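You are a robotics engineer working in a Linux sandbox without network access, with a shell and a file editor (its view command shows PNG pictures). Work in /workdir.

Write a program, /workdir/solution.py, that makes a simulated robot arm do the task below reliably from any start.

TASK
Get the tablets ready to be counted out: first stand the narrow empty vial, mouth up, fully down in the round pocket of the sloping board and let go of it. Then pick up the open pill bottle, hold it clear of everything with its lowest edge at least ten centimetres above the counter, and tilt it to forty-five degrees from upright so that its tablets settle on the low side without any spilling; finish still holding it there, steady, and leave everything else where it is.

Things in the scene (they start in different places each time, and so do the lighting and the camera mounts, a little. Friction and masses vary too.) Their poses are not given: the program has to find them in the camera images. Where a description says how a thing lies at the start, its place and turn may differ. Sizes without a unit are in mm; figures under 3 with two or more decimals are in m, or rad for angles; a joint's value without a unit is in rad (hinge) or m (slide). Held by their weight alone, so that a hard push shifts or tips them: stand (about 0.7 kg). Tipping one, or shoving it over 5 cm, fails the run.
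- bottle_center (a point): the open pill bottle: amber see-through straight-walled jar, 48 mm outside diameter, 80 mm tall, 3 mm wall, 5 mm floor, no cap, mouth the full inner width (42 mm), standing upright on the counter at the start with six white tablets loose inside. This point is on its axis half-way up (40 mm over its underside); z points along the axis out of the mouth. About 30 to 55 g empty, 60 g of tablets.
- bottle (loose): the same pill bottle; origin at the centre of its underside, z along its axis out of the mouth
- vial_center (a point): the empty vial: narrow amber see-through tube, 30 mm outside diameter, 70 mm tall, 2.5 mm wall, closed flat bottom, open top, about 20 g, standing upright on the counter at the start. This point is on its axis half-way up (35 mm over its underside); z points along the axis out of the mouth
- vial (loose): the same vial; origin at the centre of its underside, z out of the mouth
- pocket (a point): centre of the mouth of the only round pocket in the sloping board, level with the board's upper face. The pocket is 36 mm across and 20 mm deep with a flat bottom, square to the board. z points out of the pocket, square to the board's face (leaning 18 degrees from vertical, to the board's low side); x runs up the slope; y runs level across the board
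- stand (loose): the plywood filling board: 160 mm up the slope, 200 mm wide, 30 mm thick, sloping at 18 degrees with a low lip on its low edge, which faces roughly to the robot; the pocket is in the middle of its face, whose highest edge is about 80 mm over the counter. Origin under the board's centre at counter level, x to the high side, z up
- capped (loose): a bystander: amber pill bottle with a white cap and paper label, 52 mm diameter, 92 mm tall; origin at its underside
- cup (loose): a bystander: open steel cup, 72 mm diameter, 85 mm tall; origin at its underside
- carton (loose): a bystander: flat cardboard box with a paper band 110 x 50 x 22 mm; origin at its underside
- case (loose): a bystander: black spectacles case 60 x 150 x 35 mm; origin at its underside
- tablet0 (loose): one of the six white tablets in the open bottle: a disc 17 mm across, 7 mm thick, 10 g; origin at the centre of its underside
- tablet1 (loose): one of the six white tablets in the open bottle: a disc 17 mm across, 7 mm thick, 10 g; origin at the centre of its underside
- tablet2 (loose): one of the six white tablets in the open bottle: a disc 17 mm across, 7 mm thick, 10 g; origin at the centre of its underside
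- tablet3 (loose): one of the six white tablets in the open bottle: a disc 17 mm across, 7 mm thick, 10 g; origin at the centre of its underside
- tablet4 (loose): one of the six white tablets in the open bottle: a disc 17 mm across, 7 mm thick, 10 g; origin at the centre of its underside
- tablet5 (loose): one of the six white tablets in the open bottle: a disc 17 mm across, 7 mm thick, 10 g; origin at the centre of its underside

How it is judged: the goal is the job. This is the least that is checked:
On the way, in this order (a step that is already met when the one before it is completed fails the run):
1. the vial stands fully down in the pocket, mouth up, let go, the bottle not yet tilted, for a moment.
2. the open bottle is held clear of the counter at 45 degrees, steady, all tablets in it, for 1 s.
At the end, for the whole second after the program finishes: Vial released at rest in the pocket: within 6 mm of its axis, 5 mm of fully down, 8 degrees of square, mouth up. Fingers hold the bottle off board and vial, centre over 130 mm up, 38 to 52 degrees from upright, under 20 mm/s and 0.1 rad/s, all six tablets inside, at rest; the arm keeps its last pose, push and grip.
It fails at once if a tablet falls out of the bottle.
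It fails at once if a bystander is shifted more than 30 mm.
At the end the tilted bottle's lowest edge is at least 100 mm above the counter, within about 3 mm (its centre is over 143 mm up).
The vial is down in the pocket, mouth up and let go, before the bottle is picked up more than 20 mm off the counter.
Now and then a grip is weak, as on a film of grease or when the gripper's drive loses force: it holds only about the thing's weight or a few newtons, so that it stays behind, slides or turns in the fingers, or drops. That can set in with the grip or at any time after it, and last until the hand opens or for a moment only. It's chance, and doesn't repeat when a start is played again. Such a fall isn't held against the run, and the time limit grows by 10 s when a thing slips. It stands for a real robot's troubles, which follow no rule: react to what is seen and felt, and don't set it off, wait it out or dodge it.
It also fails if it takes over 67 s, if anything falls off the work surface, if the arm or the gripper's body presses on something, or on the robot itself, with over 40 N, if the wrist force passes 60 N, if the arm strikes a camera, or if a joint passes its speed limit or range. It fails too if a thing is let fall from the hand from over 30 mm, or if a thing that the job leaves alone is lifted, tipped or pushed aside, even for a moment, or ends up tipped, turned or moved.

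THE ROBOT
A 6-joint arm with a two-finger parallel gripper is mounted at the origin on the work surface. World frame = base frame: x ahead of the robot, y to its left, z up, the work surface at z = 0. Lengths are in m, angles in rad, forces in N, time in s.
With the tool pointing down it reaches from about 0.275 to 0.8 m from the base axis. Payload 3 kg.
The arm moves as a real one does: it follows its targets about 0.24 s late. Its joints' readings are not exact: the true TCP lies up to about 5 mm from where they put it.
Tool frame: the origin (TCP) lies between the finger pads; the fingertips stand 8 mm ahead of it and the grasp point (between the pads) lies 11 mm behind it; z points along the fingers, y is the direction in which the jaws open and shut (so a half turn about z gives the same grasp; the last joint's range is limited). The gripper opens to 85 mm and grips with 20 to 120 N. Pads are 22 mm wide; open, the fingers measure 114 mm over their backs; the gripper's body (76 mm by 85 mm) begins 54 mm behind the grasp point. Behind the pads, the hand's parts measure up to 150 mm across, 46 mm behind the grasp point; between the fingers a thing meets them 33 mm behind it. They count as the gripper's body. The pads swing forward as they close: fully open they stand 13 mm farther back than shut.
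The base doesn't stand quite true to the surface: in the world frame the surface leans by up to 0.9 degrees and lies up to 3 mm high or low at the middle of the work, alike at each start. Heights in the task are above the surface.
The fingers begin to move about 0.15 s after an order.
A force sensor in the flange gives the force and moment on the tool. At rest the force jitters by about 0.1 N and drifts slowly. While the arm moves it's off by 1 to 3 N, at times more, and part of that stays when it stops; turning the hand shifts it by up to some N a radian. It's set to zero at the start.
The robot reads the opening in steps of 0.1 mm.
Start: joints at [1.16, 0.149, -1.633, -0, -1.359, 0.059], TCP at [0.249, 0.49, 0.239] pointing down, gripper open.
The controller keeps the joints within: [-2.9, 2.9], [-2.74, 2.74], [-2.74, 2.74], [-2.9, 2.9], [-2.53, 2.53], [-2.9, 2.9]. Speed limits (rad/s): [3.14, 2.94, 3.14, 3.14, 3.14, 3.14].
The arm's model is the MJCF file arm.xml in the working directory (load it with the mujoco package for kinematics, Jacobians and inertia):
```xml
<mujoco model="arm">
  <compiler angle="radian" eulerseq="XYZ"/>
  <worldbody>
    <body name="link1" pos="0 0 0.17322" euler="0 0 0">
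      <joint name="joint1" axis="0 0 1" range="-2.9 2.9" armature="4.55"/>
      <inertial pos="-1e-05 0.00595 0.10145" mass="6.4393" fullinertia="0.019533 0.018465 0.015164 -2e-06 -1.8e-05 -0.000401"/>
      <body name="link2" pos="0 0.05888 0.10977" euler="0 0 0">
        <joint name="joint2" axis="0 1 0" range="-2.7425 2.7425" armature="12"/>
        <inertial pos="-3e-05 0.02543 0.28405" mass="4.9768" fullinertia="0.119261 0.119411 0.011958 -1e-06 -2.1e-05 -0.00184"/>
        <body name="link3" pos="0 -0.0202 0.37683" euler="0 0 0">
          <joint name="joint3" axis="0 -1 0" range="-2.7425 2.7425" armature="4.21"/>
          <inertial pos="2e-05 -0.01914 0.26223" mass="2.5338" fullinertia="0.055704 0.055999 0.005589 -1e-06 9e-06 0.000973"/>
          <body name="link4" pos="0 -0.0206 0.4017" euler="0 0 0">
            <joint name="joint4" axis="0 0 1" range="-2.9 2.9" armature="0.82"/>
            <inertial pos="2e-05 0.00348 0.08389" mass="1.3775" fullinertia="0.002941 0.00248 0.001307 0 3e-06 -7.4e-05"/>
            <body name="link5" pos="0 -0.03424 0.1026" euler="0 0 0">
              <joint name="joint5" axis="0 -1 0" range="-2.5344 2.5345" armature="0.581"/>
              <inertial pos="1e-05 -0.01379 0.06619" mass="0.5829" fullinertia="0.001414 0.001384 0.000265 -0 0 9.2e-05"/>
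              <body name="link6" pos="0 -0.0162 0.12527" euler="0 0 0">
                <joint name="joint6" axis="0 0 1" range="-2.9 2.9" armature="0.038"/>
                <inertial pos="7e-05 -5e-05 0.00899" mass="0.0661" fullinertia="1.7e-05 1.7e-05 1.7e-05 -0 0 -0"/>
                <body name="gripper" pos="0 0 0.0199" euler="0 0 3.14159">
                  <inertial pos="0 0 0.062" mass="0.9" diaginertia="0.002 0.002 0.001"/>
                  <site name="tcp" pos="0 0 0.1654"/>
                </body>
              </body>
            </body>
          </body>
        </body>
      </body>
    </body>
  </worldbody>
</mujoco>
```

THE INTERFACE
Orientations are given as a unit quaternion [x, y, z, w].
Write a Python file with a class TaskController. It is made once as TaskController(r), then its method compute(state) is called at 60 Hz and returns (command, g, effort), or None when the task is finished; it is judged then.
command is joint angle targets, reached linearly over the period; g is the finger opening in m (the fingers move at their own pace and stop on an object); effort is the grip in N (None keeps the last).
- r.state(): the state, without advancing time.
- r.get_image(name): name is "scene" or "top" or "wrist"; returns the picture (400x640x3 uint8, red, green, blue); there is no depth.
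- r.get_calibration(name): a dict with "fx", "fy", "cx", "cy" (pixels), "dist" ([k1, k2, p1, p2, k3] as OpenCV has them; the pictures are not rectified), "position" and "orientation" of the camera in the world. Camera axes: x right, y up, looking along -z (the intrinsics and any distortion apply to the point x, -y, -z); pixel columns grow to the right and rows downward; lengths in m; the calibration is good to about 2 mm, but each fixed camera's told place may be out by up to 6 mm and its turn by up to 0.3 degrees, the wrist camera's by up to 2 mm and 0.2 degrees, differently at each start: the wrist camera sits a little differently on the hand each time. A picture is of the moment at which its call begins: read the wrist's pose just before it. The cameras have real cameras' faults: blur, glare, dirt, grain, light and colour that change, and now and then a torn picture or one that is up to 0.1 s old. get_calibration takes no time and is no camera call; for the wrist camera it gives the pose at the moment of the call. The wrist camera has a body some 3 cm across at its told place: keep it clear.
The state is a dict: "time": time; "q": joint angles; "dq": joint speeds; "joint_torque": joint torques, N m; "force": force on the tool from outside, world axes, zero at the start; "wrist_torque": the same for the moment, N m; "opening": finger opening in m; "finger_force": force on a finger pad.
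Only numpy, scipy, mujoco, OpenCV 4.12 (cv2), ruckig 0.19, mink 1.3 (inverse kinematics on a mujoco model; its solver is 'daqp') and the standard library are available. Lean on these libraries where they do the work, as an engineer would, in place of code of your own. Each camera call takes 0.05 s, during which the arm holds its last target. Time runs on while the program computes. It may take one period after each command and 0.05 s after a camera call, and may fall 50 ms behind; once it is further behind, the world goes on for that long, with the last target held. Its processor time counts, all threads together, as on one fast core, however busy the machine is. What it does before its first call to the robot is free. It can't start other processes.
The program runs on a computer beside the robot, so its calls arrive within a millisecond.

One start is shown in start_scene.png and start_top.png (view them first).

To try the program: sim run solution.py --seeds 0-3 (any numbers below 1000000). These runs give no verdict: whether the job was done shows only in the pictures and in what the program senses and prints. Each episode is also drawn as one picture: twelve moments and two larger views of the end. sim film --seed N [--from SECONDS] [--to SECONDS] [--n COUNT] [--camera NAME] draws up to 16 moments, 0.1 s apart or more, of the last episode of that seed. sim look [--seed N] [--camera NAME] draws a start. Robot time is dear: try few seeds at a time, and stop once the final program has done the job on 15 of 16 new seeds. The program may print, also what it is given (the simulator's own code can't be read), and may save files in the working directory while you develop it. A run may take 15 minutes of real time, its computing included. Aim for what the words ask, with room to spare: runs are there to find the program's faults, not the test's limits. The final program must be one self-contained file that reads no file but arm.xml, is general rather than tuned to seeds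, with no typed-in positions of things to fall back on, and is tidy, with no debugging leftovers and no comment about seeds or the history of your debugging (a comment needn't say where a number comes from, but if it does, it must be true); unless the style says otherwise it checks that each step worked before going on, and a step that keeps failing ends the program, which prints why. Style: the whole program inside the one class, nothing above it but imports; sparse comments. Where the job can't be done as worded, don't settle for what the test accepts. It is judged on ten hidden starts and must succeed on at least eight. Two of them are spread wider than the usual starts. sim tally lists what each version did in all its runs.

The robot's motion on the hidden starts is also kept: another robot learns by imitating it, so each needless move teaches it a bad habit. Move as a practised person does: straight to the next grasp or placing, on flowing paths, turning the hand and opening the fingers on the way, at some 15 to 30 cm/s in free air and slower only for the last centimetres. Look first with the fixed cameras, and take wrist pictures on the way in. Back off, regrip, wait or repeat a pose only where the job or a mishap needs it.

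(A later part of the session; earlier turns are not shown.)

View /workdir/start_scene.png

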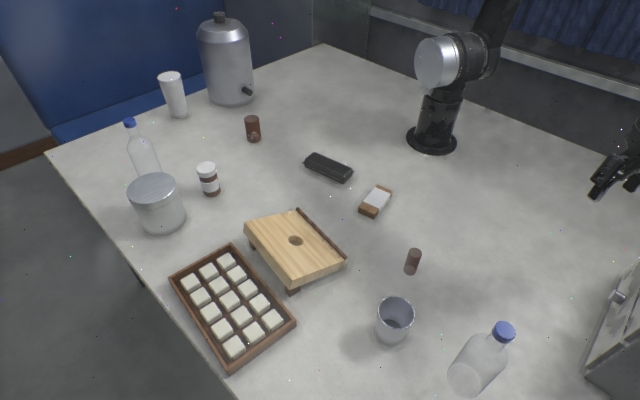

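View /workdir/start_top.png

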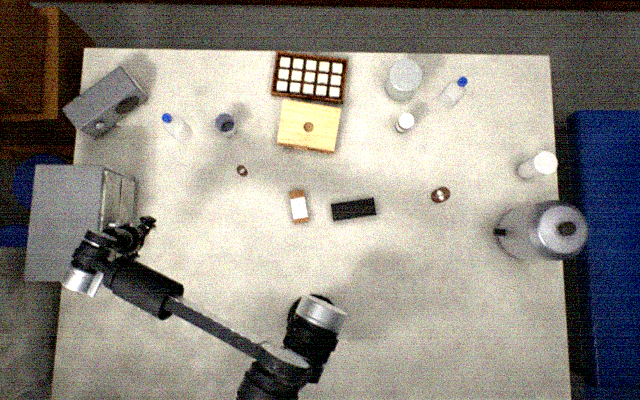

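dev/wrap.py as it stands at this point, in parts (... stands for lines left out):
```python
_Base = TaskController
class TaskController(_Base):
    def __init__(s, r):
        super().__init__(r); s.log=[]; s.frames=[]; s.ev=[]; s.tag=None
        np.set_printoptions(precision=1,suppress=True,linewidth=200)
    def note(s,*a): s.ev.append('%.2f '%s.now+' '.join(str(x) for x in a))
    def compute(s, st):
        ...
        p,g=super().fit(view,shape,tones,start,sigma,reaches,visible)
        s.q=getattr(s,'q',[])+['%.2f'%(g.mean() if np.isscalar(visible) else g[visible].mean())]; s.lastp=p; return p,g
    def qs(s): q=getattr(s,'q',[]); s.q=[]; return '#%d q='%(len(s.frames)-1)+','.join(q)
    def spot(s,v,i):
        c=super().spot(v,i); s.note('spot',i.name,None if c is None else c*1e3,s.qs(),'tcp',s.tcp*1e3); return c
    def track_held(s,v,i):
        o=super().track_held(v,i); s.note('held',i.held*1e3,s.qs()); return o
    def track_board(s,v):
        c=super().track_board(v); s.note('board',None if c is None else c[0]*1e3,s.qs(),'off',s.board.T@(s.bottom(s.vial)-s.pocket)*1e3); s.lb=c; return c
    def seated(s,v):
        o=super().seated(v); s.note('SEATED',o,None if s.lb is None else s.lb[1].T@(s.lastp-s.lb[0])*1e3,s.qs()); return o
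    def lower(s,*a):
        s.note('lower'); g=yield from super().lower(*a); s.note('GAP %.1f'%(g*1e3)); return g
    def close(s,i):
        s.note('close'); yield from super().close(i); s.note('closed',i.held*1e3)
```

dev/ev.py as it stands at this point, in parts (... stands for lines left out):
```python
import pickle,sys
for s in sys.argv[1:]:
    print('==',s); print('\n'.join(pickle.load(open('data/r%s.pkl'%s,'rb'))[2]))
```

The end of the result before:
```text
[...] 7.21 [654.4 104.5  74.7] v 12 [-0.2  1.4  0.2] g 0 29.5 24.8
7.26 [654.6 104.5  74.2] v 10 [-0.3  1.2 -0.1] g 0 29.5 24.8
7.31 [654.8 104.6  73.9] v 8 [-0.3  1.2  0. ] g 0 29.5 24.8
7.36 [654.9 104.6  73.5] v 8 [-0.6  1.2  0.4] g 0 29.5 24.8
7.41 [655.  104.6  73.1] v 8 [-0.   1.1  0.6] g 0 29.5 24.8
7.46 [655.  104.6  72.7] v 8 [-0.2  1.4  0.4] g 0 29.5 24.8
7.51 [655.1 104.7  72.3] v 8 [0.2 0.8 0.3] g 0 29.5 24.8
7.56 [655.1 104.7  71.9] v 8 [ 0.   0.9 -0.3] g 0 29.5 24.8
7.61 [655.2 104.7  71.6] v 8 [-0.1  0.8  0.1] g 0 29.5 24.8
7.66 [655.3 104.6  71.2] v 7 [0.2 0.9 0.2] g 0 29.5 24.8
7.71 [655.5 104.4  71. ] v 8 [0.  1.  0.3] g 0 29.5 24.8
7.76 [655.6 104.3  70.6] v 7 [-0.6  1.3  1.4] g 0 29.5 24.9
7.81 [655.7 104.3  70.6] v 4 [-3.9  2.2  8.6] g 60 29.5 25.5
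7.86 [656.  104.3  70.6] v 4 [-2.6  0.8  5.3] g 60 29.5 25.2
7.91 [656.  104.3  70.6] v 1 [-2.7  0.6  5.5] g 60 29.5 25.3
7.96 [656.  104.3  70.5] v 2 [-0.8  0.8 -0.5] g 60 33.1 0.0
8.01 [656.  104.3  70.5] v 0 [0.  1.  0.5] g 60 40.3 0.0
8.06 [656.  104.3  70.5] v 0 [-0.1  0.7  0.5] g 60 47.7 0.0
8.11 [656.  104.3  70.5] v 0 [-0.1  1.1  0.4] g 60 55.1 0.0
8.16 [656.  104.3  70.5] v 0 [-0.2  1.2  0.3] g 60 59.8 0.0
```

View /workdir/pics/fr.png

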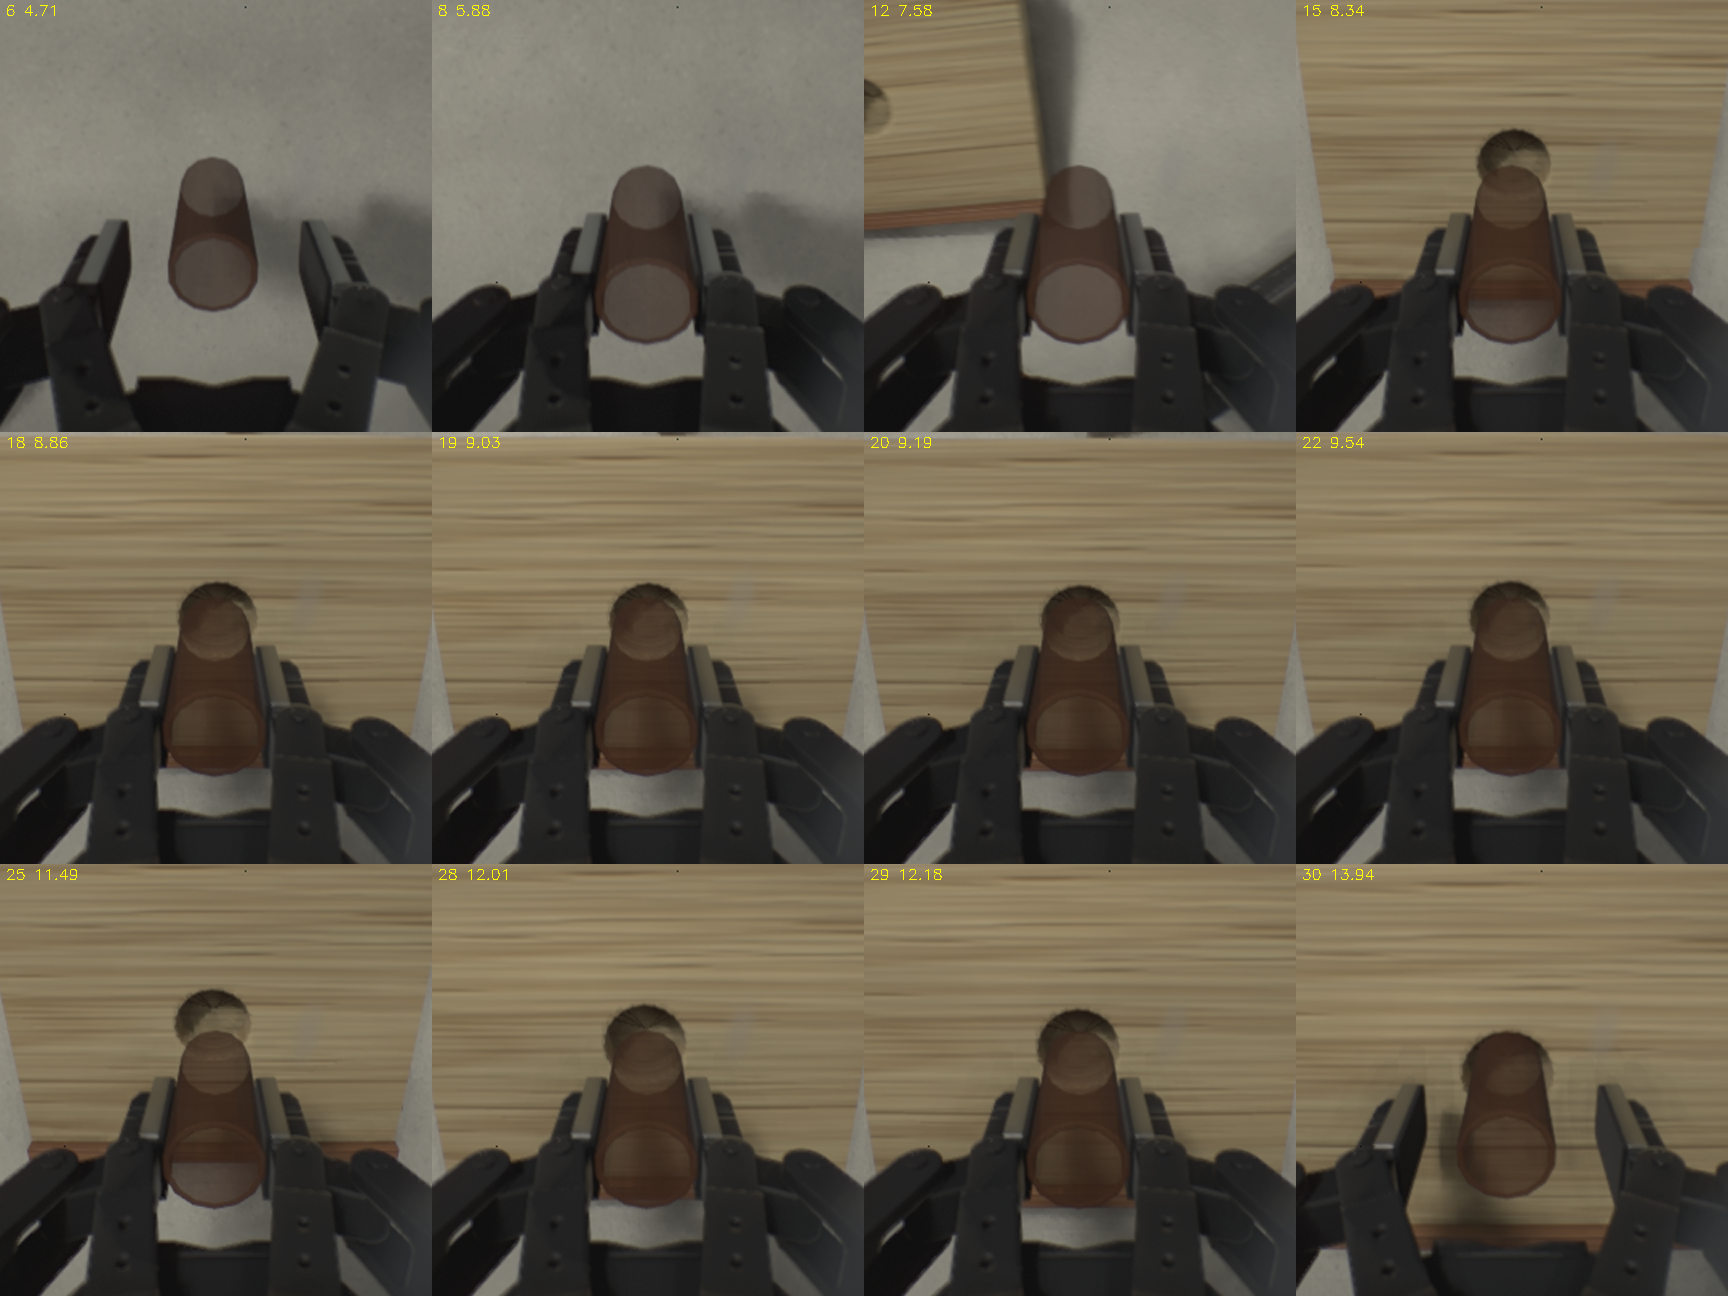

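```bash
cd /workdir; python - <<'E'
s=open('solution.py').read()
def rep(a,b):
    global s
    assert s.count(a)==1,(a,s.count(a)); s=s.replace(a,b)
def between(a,b,new):
    global s
    i=s.index(a); j=s.index(b,i) if b else len(s); s=s[:i]+new+s[j:]
between("    def job(self):","    # ---- The item in the hand",'''    def job(self):
        yield from self.survey()
        for item, finish in ((self.vial, self.seat_vial), (self.bottle, self.tilt_bottle)):
            for attempt in range(self.TRIES):
                try:
                    if attempt:
                        yield from self.find_again(item)
                        if item.rests == "pocket" and self.seated():
                            yield from self.wait(self.withdraw(0.085) - 0.35)
                            break
                    yield from self.pick(item)
                    yield from finish(item)
                    break
                except self.Mishap as reason:
                    print(f"{self.now:.1f} s, {item.name}: {reason}")
                    self.halt()
            else:
                raise self.GiveUp(f"the {item.name} step failed {self.TRIES} times")
        print("The vial is in its pocket and the bottle is held at 45 degrees.")

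    def survey(self):
        for _ in range(self.TRIES):
            views = [self.steady_view("scene"), self.steady_view("top")]
            if self.find_board(views) and self.find_items(views):
                self.find_obstacles(views)
                yield
                return
            yield
        raise self.GiveUp("the fixed cameras do not show the board, the vial and the bottle")

    def pick(self, item):
        grasp, expected = self.choose_grasp(item), item.centre
        back = -self.rotation(grasp())[:, 2]
        self.grip, self.effort = item.span, item.effort
        if np.linalg.norm(self.tcp - grasp()[:3]) > 0.015 and self.across(self.tcp - grasp()[:3], back) > 0.02:
            yield from self.wait(self.move(grasp(0.125)) - (0.1 if item.rests == "side" else 0.55))
        self.move(grasp(), 0.16, 0.6)
        fixes, rest = [], self.force
        while self.strokes or not fixes or np.linalg.norm(self.tcp - self.goal[:3]) > 0.006:
            offset = self.tcp - self.goal[:3]
            if offset @ back > 0.075:
                rest = self.force
            elif (self.force - rest) @ back > 10:
                self.halt()
                yield from self.wait(self.move(grasp(0.1)))
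                raise self.Mishap("the fingers ran into something")
            if self.due(0.17) and self.across(offset, back) < 0.05 and (offset @ back > 0.02 or not fixes):
                if self.spot((yield from self.look()), item):
                    fixes.append(item.centre)
                    item.centre = self.merge(fixes, back)
                    self.move(grasp(), 0.1)
                elif not fixes and offset @ back < 0.09:
                    raise self.Mishap("the wrist camera does not see it there")
            yield
        if not self.aligned and np.linalg.norm(item.centre - expected) < 0.025:
            # The fixed cameras' error is much the same all over the counter.
            error = (item.centre - expected) * [0.8, 0.8, 0.6]
            self.pocket, self.bottle.centre = self.pocket + error, self.bottle.centre + error
        self.aligned = True
        yield from self.close(item)

    def close(self, item):
        self.grip, end = 0.0, self.now + 0.9
        while abs(self.state["opening"] - 2 * item.size[0]) > 0.006 or self.state["finger_force"] < 0.7 * item.effort:
            if self.now > end:
                raise self.Mishap("no firm grip")
            yield
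        item.held = np.r_[self.hand.T @ (item.centre - self.tcp), self.pitch(self.hand.T @ item.axis)]
        item.first_held, item.faded = item.held, False
        item.home = self.bottom(item), self.hand @ Rotation.from_euler("y", -item.held[3]).as_matrix() * self.FLIP

    def lift(self, item, rise, duration):
        """Starts the lift and makes sure that the item comes along."""
        self.move(self.goal + np.r_[rise, 0, 0, 0], 0.22, 0.7)
        yield from self.carry(item, 0.36, strict=True)
        yield from self.carry(item, duration - 0.36, strict=True, period=0.12)

    def carry(self, item, duration, strict=False, period=None):
        """Lets the motion run while watching the grip; if strict, a slipping item is put back."""
        end = self.now + duration
        while self.now < end:
            self.check_held(item)
            if strict and (item.faded or self.slipped(item)):
                yield from self.put_back(item)
                raise self.Mishap("the grip was weak, so it was put back")
            if period and self.due(period):
                self.track_held((yield from self.look()), item)
            else:
                yield

    def put_back(self, item):
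        place, frame = item.home
        self.strokes, self.goal = [], self.pose(self.tcp, self.hand)
        if self.bottom(item)[2] - place[2] > 0.03:
            duration = self.move(self.placing(item, place + 0.02 * self.UP, frame), 0.28, 1.0)
            yield from self.carry(item, duration, period=0.2)
        else:
            yield from self.carry(item, 0.2)
        if np.linalg.norm(self.tcp - self.placing(item, place, frame)[:3]) > 0.002:
            self.track_held((yield from self.look()), item)
            yield from self.lower(item, self.placing(item, place, frame), self.UP)

    def seat_vial(self, vial):
        if vial.rests == "pocket":
            yield from self.lift(vial, 0.06 * self.board[:, 2], 0.55)
        else:
            yield from self.lift(vial, (0.15 if vial.rests == "side" else 0.125) * self.UP, 0.55)
            yield from self.carry(vial, self.move(self.over_pocket(0.065)) - 0.4, period=0.4)
        for _ in range(self.TRIES):
            yield from self.line_up(vial)
            floor = self.over_pocket(-self.POCKET_DEPTH)
            gap = yield from self.lower(vial, floor, self.board[:, 2], -0.001 * self.board[:, 0])
            if gap < 0.006:
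                break
            print(f"{self.now:.1f} s, vial: it caught {1000 * gap:.0f} mm above the pocket's floor")
            yield from self.carry(vial, self.move(self.over_pocket(0.05), 0.15) + 0.1)
        else:
            raise self.GiveUp("the vial does not go into the pocket")
        yield from self.release(vial)
        vial.rests = "pocket"
        self.withdraw(0.085)
        yield from self.wait(0.36)
        for _ in range(self.TRIES):
            if self.spot((yield from self.look()), vial) and self.seated():
                return
            yield from self.wait(0.05)
        yield from self.wait(0.3)
        raise self.Mishap("it does not stand square in the pocket")

    def over_pocket(self, height):
        return self.placing(self.vial, self.pocket + height * self.board[:, 2], self.board)

    def withdraw(self, distance):
        return self.move(self.goal + np.r_[distance * self.board[:, 2], 0, 0, 0], 0.22)

    def line_up(self, vial):
        """Comes down over the pocket until two pictures agree on where it is."""
        self.move(self.over_pocket(0.010), 0.15, 0.6)
        fixes, agreed, end = [], False, self.now + 3.5
        while self.now < end:
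            self.check_held(vial)
            normal = self.board[:, 2]
            offset = self.bottom(vial) - self.pocket
            if agreed and offset @ normal < 0.03 and self.across(offset, normal) < 0.0015:
                return
            if self.due(0.15) and self.across(offset, normal) < 0.03:
                view = yield from self.look()
                # Lower down, the vial's outline runs into the pocket's.
                if offset @ normal > 0.028 or vial.faded:
                    self.track_held(view, vial)
                if self.track_board(view):
                    fixes.append(self.pocket)
                    self.pocket = self.merge(fixes, normal)
                    agreed = len(fixes) > 1 and self.across(fixes[-1] - fixes[-2], normal) < 0.001
                self.move(self.over_pocket(0.010 if fixes else 0.020), 0.1)
            yield
        if not fixes:
            raise self.GiveUp("the wrist camera does not see the pocket")

    def lower(self, item, pose, up, aside=0.0):
        """Lowers the item until it touches; returns how far short of pose it stopped."""
        rest = self.force
        end = self.now + self.move(pose + np.r_[0.001 * up, 0, 0, 0], 0.045, 0.3)
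        creeping = False
        while (self.force - rest) @ up < 3.5 and self.now < end + 0.9:
            self.check_held(item)
            if not creeping and self.now > end - 0.2:
                creeping = True
                self.move(pose + np.r_[aside - 0.005 * up, 0, 0, 0], 0.009, 0.1)
            yield
        self.strokes, self.goal = [], self.pose(self.tcp, self.hand)
        return (self.tcp - pose[:3]) @ up

    def release(self, item):
        self.grip, end = item.span, self.now + 1.5
        while self.state["opening"] < 2 * item.size[0] + 0.014:
            if self.now > end:
                raise self.GiveUp("the fingers do not open")
            yield

    def tilt_bottle(self, bottle):
        yield from self.lift(bottle, (0.165 if bottle.rests == "side" else 0.145) * self.UP, 0.7)
        yield from self.carry(bottle, self.move(self.choose_tilt(bottle), 0.17, 0.4) + 0.5, strict=True, period=0.3)
        yield from self.carry(bottle, 1.4, strict=True, period=0.2)
        tilt = np.arccos((self.hand @ self.pitched(bottle.held[3]))[2])
        lowest = self.bottom(bottle)[2] - bottle.size[0] * np.sin(tilt) - bottle.home[0][2]
        if abs(tilt - self.TILT) > np.radians(5) or lowest < 0.105:
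            yield from self.put_back(bottle)
            raise self.Mishap("it did not reach its height and tilt")

    def find_again(self, item):
        """Opens the hand, looks between the fingers, and failing that searches from above."""
        yield from self.release(item)
        yield from self.wait(0.15)
        for _ in range(2):
            view = yield from self.look()
            if item is self.vial and np.linalg.norm(self.tcp - self.pocket) < 0.15 and self.spot_in_pocket(view):
                return
            if item.rests != "pocket" and self.spot(view, item):
                return
        self.move(self.goal + np.r_[0, 0, max(0.24 - self.goal[2], 0), 0, 0, 0])
        yield from self.wait(0.4)
        yield from self.wait(self.move(np.r_[self.goal[:3], 0, 0, self.goal[5]]) + 0.6)
        for _ in range(self.TRIES):
            views = [self.steady_view(name) for name in ("scene", "top", "wrist")]
            if item is self.vial and self.spot_in_pocket(views[2]) or self.search(views, item):
                yield
                return
            yield from self.wait(0.3)
        raise self.GiveUp(f"the {item.name} is nowhere to be seen")

''')
between("    def holding(self","    @staticmethod\n    def pitch",'''    def check_held(self, item):
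        if self.state["opening"] < 2 * item.size[0] - 0.008:
            raise self.Mishap("it slid out of the fingers")
        item.faded |= self.state["finger_force"] < 0.3 * item.effort

    def slipped(self, item):
        change = item.held - item.first_held
        return np.linalg.norm(change[[0, 2]]) > 0.006 or abs(change[3]) > 0.15

    def seated(self):
        mouth = (self.vial.centre + self.VIAL[1] / 2 * self.vial.axis - self.pocket) @ self.board
        return np.hypot(*mouth[:2]) < 0.008 and abs(mouth[2] + self.POCKET_DEPTH - self.VIAL[1]) < 0.0045

''')
between("    def grasp_point","    def clearance",'''    def choose_grasp(self, item):
        """Returns grasp(gap): the tool pose that far back from the item's latest known place."""
        bearing = np.arctan2(item.centre[1], item.centre[0])

        def grasp(gap, angle):
            point = item.centre + (item.size[1] / 2 - item.bite) * item.axis
            if item.rests == "side":
                # The hand leans towards the mouth, with the camera uppermost.
                yaw = np.arctan2(-item.axis[1], -item.axis[0])
                yaw = bearing + np.clip(self.wrap(yaw - usual) + usual - bearing, -2.7, 2.7)
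                up = self.unit(self.UP - item.axis[2] * item.axis)
                hand = self.turn(up, yaw) * self.FLIP @ Rotation.from_euler("y", angle).as_matrix()
                point = point + (0.019 - item.size[0]) * up
            else:
                hand = self.turn(item.axis, angle) * self.FLIP
            return self.pose(point - gap * hand[:, 2], hand)

        if item.rests == "side":
            usual = bearing + self.wrap(np.arctan2(-item.axis[1], -item.axis[0]) - bearing)
            best, options = np.radians(45), np.radians([35, 40, 45, 50])
        else:
            near = self.across(self.tcp - item.centre, item.axis) < 0.02
            best = self.goal[5] if near else bearing if item is self.vial else (bearing + self.goal[5]) / 2
            options = best + np.radians(np.arange(-90, 91, 10))
        angle = min(options, key=lambda a: abs(a - best) - 100 * min(self.clearance(grasp(0, a), item), 0.015))
        if self.clearance(grasp(0, angle), item) < -0.008:
            raise self.GiveUp(f"there is no room for the hand at the {item.name}")
        return lambda gap=0.0: grasp(gap, angle)

    def choose_tilt(self, bottle):
        yaw = self.goal[5]
        if bottle.rests == "side":
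            hand = self.turn(self.UP, yaw) * self.FLIP @ Rotation.from_euler("y", self.TILT + bottle.held[3]).as_matrix()
            return self.pose(self.goal[:3], hand)
        # Tilted across the jaws, the bottle rests on a pad and gravity cannot turn it in the grip.
        poses = [np.r_[self.goal[:3], side * self.TILT * np.array([np.cos(yaw), np.sin(yaw)]), yaw] for side in (1, -1)]
        return min(poses, key=lambda pose: abs(pose[1] - 0.2 * self.rotation(pose)[1, 2])
                   - 20 * min(self.clearance(pose, bottle), 0.03))

''')
rep("""        yaw = bearing + (np.arctan2(x[1], x[0]) - bearing + np.pi) % (2 * np.pi) - np.pi
        return np.r_[point, lean[:2], yaw]
""","""        return np.r_[point, lean[:2], bearing + self.wrap(np.arctan2(x[1], x[0]) - bearing)]
""")
rep("""    @staticmethod
    def unit(v):""","""    @staticmethod
    def wrap(angle):
        return (angle + np.pi) % (2 * np.pi) - np.pi

    @staticmethod
    def unit(v):""")
rep('span=0.060, effort=25.0)','span=0.060, effort=25.0, rests="base")')
rep('span=0.078, effort=35.0)','span=0.078, effort=35.0, rests="base")')
rep("TRIES = 4","TRIES = 5")
between("    def odd_cells","    def amber_score",'''    def odd_cells(self, views, height, share):
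        """Places where something small, dark or warm stands out from its surroundings."""
        cells, odd = self.grid(*self.AREA, 0.004, height), 0
        for view in views:
            level = self.sample(view.maps, self.project(view, cells)) @ self.AMBER
            odd = odd + cv2.morphologyEx(level, cv2.MORPH_TOPHAT, np.ones((25, 25), np.uint8))
        odd = cv2.blur(odd, (3, 3))
        cells = cells[odd > np.quantile(odd, 1 - share)]
        return cells[~self.over_board(cells)]

''')
between("    def rank(","    def find_obstacles",'''    def best_match(self, views, centres, axes, size, count=6):
        """Score, centre and axis of the best amber cylinder, allowing each camera its own error."""
        trust = np.array([1.0, 0.6, 1.0])[:len(views)]
        rough = np.array([self.amber_score(view, centres, axes, size) for view in views])
        rough = np.sort(trust[:, None] * rough, 0)[-2:].sum(0)
        shifts, matches = self.patch(0.010, 0.002), []
        for _ in range(count):
            centre, axis = centres[rough.argmax()], axes[rough.argmax()]
            rough[np.linalg.norm(centres - centre, axis=1) < 0.03] = -9
            votes = []
            for view, weight in zip(views, trust):
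                score = self.amber_score(view, centre + shifts, axis, size)
                place = centre + shifts[score.argmax()]
                warmth = np.median(self.contrast(view, self.silhouette(view.eye, place, axis, size), 2.5) @ self.WOOD)
                blown = (self.sample(view.rgb, self.project(view, centre + 3 * shifts)).min(-1) > 240).mean()
                votes.append((score.max() - 0.3 * np.clip(1 - warmth / 0.05, 0, 1), weight * (1.02 - blown ** 2), place))
            scores, weights, places = map(np.array, zip(*sorted(votes, key=lambda vote: vote[0])[-2:]))
            place = np.average(places, 0, weights * np.maximum(scores, 0.01) ** 4)
            matches.append((np.average(scores, 0, weights), place, axis))
        return max(matches, key=lambda match: match[0])

    def standing_match(self, views, cells, size):
        return self.best_match(views, cells * [1, 1, 0] + size[1] / 2 * self.UP, np.tile(self.UP, (len(cells), 1)), size)

    def find_items(self, views):
        cells = self.odd_cells(views, 0.05, 0.12)
        for item in (self.bottle, self.vial):
            score, item.centre, item.axis = self.standing_match(views, cells, item.size)
            if score < 0.55:
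                return False
            cells = cells[np.linalg.norm(cells - item.centre, axis=1) > 0.045]
        return True

    def search(self, views, item):
        """Looks for a lost item: standing or lying on the counter, or lying on the board."""
        other = self.bottle if item is self.vial else self.vial
        radius, normal = item.size[0], self.board[:, 2]
        ground = self.pocket[2] - self.POCKET_HEIGHT

        def allowed(cells):
            return cells[np.linalg.norm((cells - other.centre)[:, :2], axis=1) > 0.035]

        def lying_match(cells, frame):
            axes = self.ring(0, frame, 1.0)[:12]
            return self.best_match(views, np.repeat(cells, 12, 0), np.tile(axes, (len(cells), 1)), item.size, 4)

        face = self.grid(-np.array(self.BOARD), self.BOARD, 0.007, radius).reshape(-1, 3)
        matches = [self.standing_match(views, allowed(self.odd_cells(views, 0.04, 0.12)), item.size),
                   lying_match(allowed(self.odd_cells(views, ground + radius, 0.12))[::3], np.eye(3)),
                   lying_match(allowed(self.pocket + face @ self.board.T), self.board)]
        score, item.centre, item.axis = max(matches, key=lambda match: match[0])
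        item.rests = "base" if item.axis[2] > 0.9 else "side"
        return score > 0.7

''')
between("    def spot(","    def track_held",'''    def spot(self, view, item):
        """Updates the place of a free item if it is seen near where it is expected."""
        if item.rests == "pocket":
            return self.spot_in_pocket(view)
        sideways = np.cross(self.UP, item.axis)

        def axis(p):
            return self.unit(item.axis + p[3] * sideways)

        shifts = np.vstack([self.patch(0.028, 0.004) + dz * self.UP for dz in (-0.008, 0.004)])
        score = self.amber_score(view, item.centre + shifts, item.axis, item.size, 3.5)
        start = item.centre + shifts[(score - 2 * np.linalg.norm(shifts, axis=1)).argmax()]
        params, good = self.fit(view, lambda p: [self.silhouette(view.eye, p[:3], axis(p), item.size, 12)],
                                [self.AMBER], np.r_[start, 0], [0.01, 0.01, 0.01, 0.2], (7, 4, 2, 2))
        if good.mean() < 0.7 or abs(params[2] - item.centre[2]) > 0.03:
            return False
        item.centre, item.axis = params[:3], axis(params)
        return True

''')
rep("""        if np.median(sides) > 0.5 and good.mean() > 0.5:
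            return params[:3], frame(params)
        return None
""","""        if np.median(sides) < 0.5 or good.mean() < 0.5:
            return False
        self.pocket, self.board = params[:3], frame(params)
        return True
""")
between("    def seated(self, view)",None,'''    def spot_in_pocket(self, view):
        if not self.track_board(view):
            return False
        height, normal = self.VIAL[1], self.board[:, 2]
        floor = self.pocket - self.POCKET_DEPTH * normal

        def contour(mouth):
            axis = self.unit(mouth - floor)
            return self.silhouette(view.eye, mouth - height / 2 * axis, axis, self.VIAL, 12)

        guesses = floor + height * normal + self.patch(0.018, 0.002) @ self.board.T
        visible = (contour(floor + height * normal) - self.pocket) @ normal > 0.008
        score = np.tanh(self.contrast(view, contour(guesses), 2) @ self.AMBER / 0.3)[:, visible].mean(-1)
        mouth, good = self.fit(view, lambda p: [contour(p)], [self.AMBER], guesses[score.argmax()],
                               [0.005, 0.005, 0.003], (4, 2), visible)
        if good[visible].mean() < 0.65:
            return False
        self.vial.rests, self.vial.axis = "pocket", self.unit(mouth - floor)
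        self.vial.centre = mouth - height / 2 * self.vial.axis
        return True
''')
rep("if moved_quality > max(0.8, quality + 0.15):","if moved_quality > max(0.85, quality + 0.25):")
open('solution.py','w').write(s)

w=open('dev/wrap.py').read()
i=w.index("    def spot(s"); j=w.index("    def lower")
w=w[:i]+'''    def spot(s,v,i):
        c=super().spot(v,i); s.note('spot',i.name,c,i.centre*1e3,i.axis*100,s.qs(),'tcp',s.tcp*1e3); return c
    def track_held(s,v,i):
        o=super().track_held(v,i); s.note('held',i.held*1e3,s.qs()); return o
    def track_board(s,v):
        c=super().track_board(v); s.note('board',c,s.pocket*1e3,s.qs(),'off',s.board.T@(s.bottom(s.vial)-s.pocket)*1e3 if hasattr(s.vial,'held') else ''); return c
    def seated(s):
        o=super().seated(); s.note('SEATED',o,(s.vial.centre+.035*s.vial.axis-s.pocket)@s.board*1e3,s.qs()); return o
    def best_match(s,*a):
        o=super().best_match(*a); s.note('MATCH %.2f'%o[0],o[1]*1e3,o[2]*100,'#%d'%(len(s.frames)-1)); return o
'''+w[j:]
w=w.replace("s.note('closed',i.held*1e3)","s.note('closed',i.held*1e3); s.closed.append((i.name,s.now))").replace("s.tag=None\n","s.tag=None; s.closed=[]\n",1)
open('dev/wrap.py','w').write(w)
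E
cat > dev/drop.py <<'E'

_B2=TaskController
class TaskController(_B2):
    WHAT='vial'; LO,HI=0.7,2.2; FOR=0.3; STOP=True
    def compute(s,st):
        out=super().compute(st)
        c=[t for n,t in s.closed if n==s.WHAT]
        if out is not None and c:
            t0=c[0]+np.random.default_rng(s.tag).uniform(s.LO,s.HI)
            if t0<st['time']<t0+s.FOR: out=(out[0],0.085,out[2])
        return out
    def search(s,v,i):
        o=super().search(v,i)
        if s.STOP: raise s.GiveUp('dev stop')
        return o
E
dev/go.sh 30-35 dev/drop.py; python dev/ev.py $(seq 30 35) | grep '==\|MATCH'
cat > dev/last.py <<'E'
import pickle,cv2,numpy as np,sys
ims=[]
for s in sys.argv[1:]:
    fr=pickle.load(open('data/r%s.pkl'%s,'rb'))[1]
    ims.append(np.hstack([fr[-1][2],fr[-3][2],fr[-2][2]]))
cv2.imwrite('pics/last.png',np.vstack(ims)[...,::-1])
E
python dev/last.py 30 31 32 33 34 35
```

View /workdir/pics/last.png

```text
seed 30: ran (13.58 s, 0.77 s of it while the program computed)
  peaks (forces smoothed over 0.04 s; joint_speed as a share of its limit): {'wrist_N': 9.85, 'joint_speed': 0.32}
    8.1 s, vial: it slid out of the fingers
    9.1 s, vial: the wrist camera does not see it there
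    Stopped: dev stop
    TAG 101440161
seed 31: ran (10.49 s, 0.96 s of it while the program computed)
  peaks (forces smoothed over 0.04 s; joint_speed as a share of its limit): {'wrist_N': 9.77, 'joint_speed': 0.31}
    5.4 s, vial: it slid out of the fingers
    Stopped: dev stop
    TAG 101072063
seed 32: ran (22.34 s, 0.36 s of it while the program computed)
  peaks (forces smoothed over 0.04 s; joint_speed as a share of its limit): {'wrist_N': 25.75, 'joint_speed': 0.34}
    5.5 s, vial: the grip was weak, so it was put back
    7.6 s, vial: the grip was weak, so it was put back
    The vial is in its pocket and the bottle is held at 45 degrees.
    TAG 100347414
seed 33: ran (13.36 s, 0.72 s of it while the program computed)
  peaks (forces smoothed over 0.04 s; joint_speed as a share of its limit): {'wrist_N': 7.2, 'joint_speed': 0.19}
    5.5 s, vial: it slid out of the fingers
    8.6 s, vial: no firm grip
    Stopped: dev stop
    TAG 97293658
seed 34: ran (12.27 s, 1.02 s of it while the program computed)
  peaks (forces smoothed over 0.04 s; joint_speed as a share of its limit): {'wrist_N': 12.33, 'joint_speed': 0.37}
    7.1 s, vial: it slid out of the fingers
    Stopped: dev stop
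    TAG 90629351
seed 35: ran (15.07 s, 0.93 s of it while the program computed)
  peaks (forces smoothed over 0.04 s; joint_speed as a share of its limit): {'wrist_N': 9.67, 'joint_speed': 0.28}
    7.0 s, vial: it slid out of the fingers
    10.2 s, vial: no firm grip
    Stopped: dev stop
    TAG 109818459
6 run
seed 35 drawn, picture: /workdir/pics/film_47_35.png
== 30
0.00 MATCH 1.00 [601.7 291.2  40. ] [  0.   0. 100.] #1
0.00 MATCH 0.99 [ 494.9 -310.3   35. ] [  0.   0. 100.] #1
11.16 MATCH 0.73 [779.2 145.2  35. ] [  0.   0. 100.] #19
11.16 MATCH 0.99 [335.2  64.   10.4] [100.   0.   0.] #19
11.16 MATCH 0.62 [508.8  44.1  49.6] [-6.4 99.8  2.1] #19
== 31
0.00 MATCH 0.91 [ 624.1 -311.9   40. ] [  0.   0. 100.] #1
0.00 MATCH 0.99 [464.1 281.   35. ] [  0.   0. 100.] #1
7.89 MATCH 0.73 [808.2  86.   35. ] [  0.   0. 100.] #15
7.89 MATCH 0.70 [586.2 126.2  10.4] [100.   0.   0.] #15
7.89 MATCH 0.58 [464.2  42.3  39.8] [-91.4  27.3 -30. ] #15
== 32
0.00 MATCH 0.99 [595.5 266.5  40. ] [  0.   0. 100.] #1
0.00 MATCH 0.99 [ 588.8 -192.6   35. ] [  0.   0. 100.] #1
== 33
0.00 MATCH 1.00 [ 357.  -361.5   40. ] [  0.   0. 100.] #1
0.00 MATCH 1.00 [527.5 324.8  35. ] [  0.   0. 100.] #1
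10.95 MATCH 0.80 [754.1  62.6  35. ] [  0.   0. 100.] #21
10.95 MATCH 0.99 [621.1 110.3   8.1] [-96.6  25.9   0. ] #21
10.95 MATCH 0.59 [ 487.8 -150.1   39.1] [14.5 98.9  1.1] #21
== 34
0.00 MATCH 1.00 [502.  342.5  40. ] [  0.   0. 100.] #1
0.00 MATCH 0.99 [ 497.8 -150.    35. ] [  0.   0. 100.] #1
9.62 MATCH 0.72 [789.2 146.   35. ] [  0.   0. 100.] #16
9.62 MATCH 0.88 [569.9 -97.4  10.2] [  0. 100.   0.] #16
9.62 MATCH 1.00 [584.4 -71.5  45.6] [-9.9 99.5  2. ] #16
== 35
0.00 MATCH 0.98 [364.8 302.3  40. ] [  0.   0. 100.] #1
0.00 MATCH 0.98 [ 430.5 -310.5   35. ] [  0.   0. 100.] #1
12.44 MATCH 0.63 [362.4  61.1  35. ] [  0.   0. 100.] #22
12.44 MATCH 0.96 [ 525.6 -224.     6.9] [86.6 50.   0. ] #22
12.44 MATCH 0.61 [ 493.8 -126.    45.3] [-28.   95.9   3.8] #22
```

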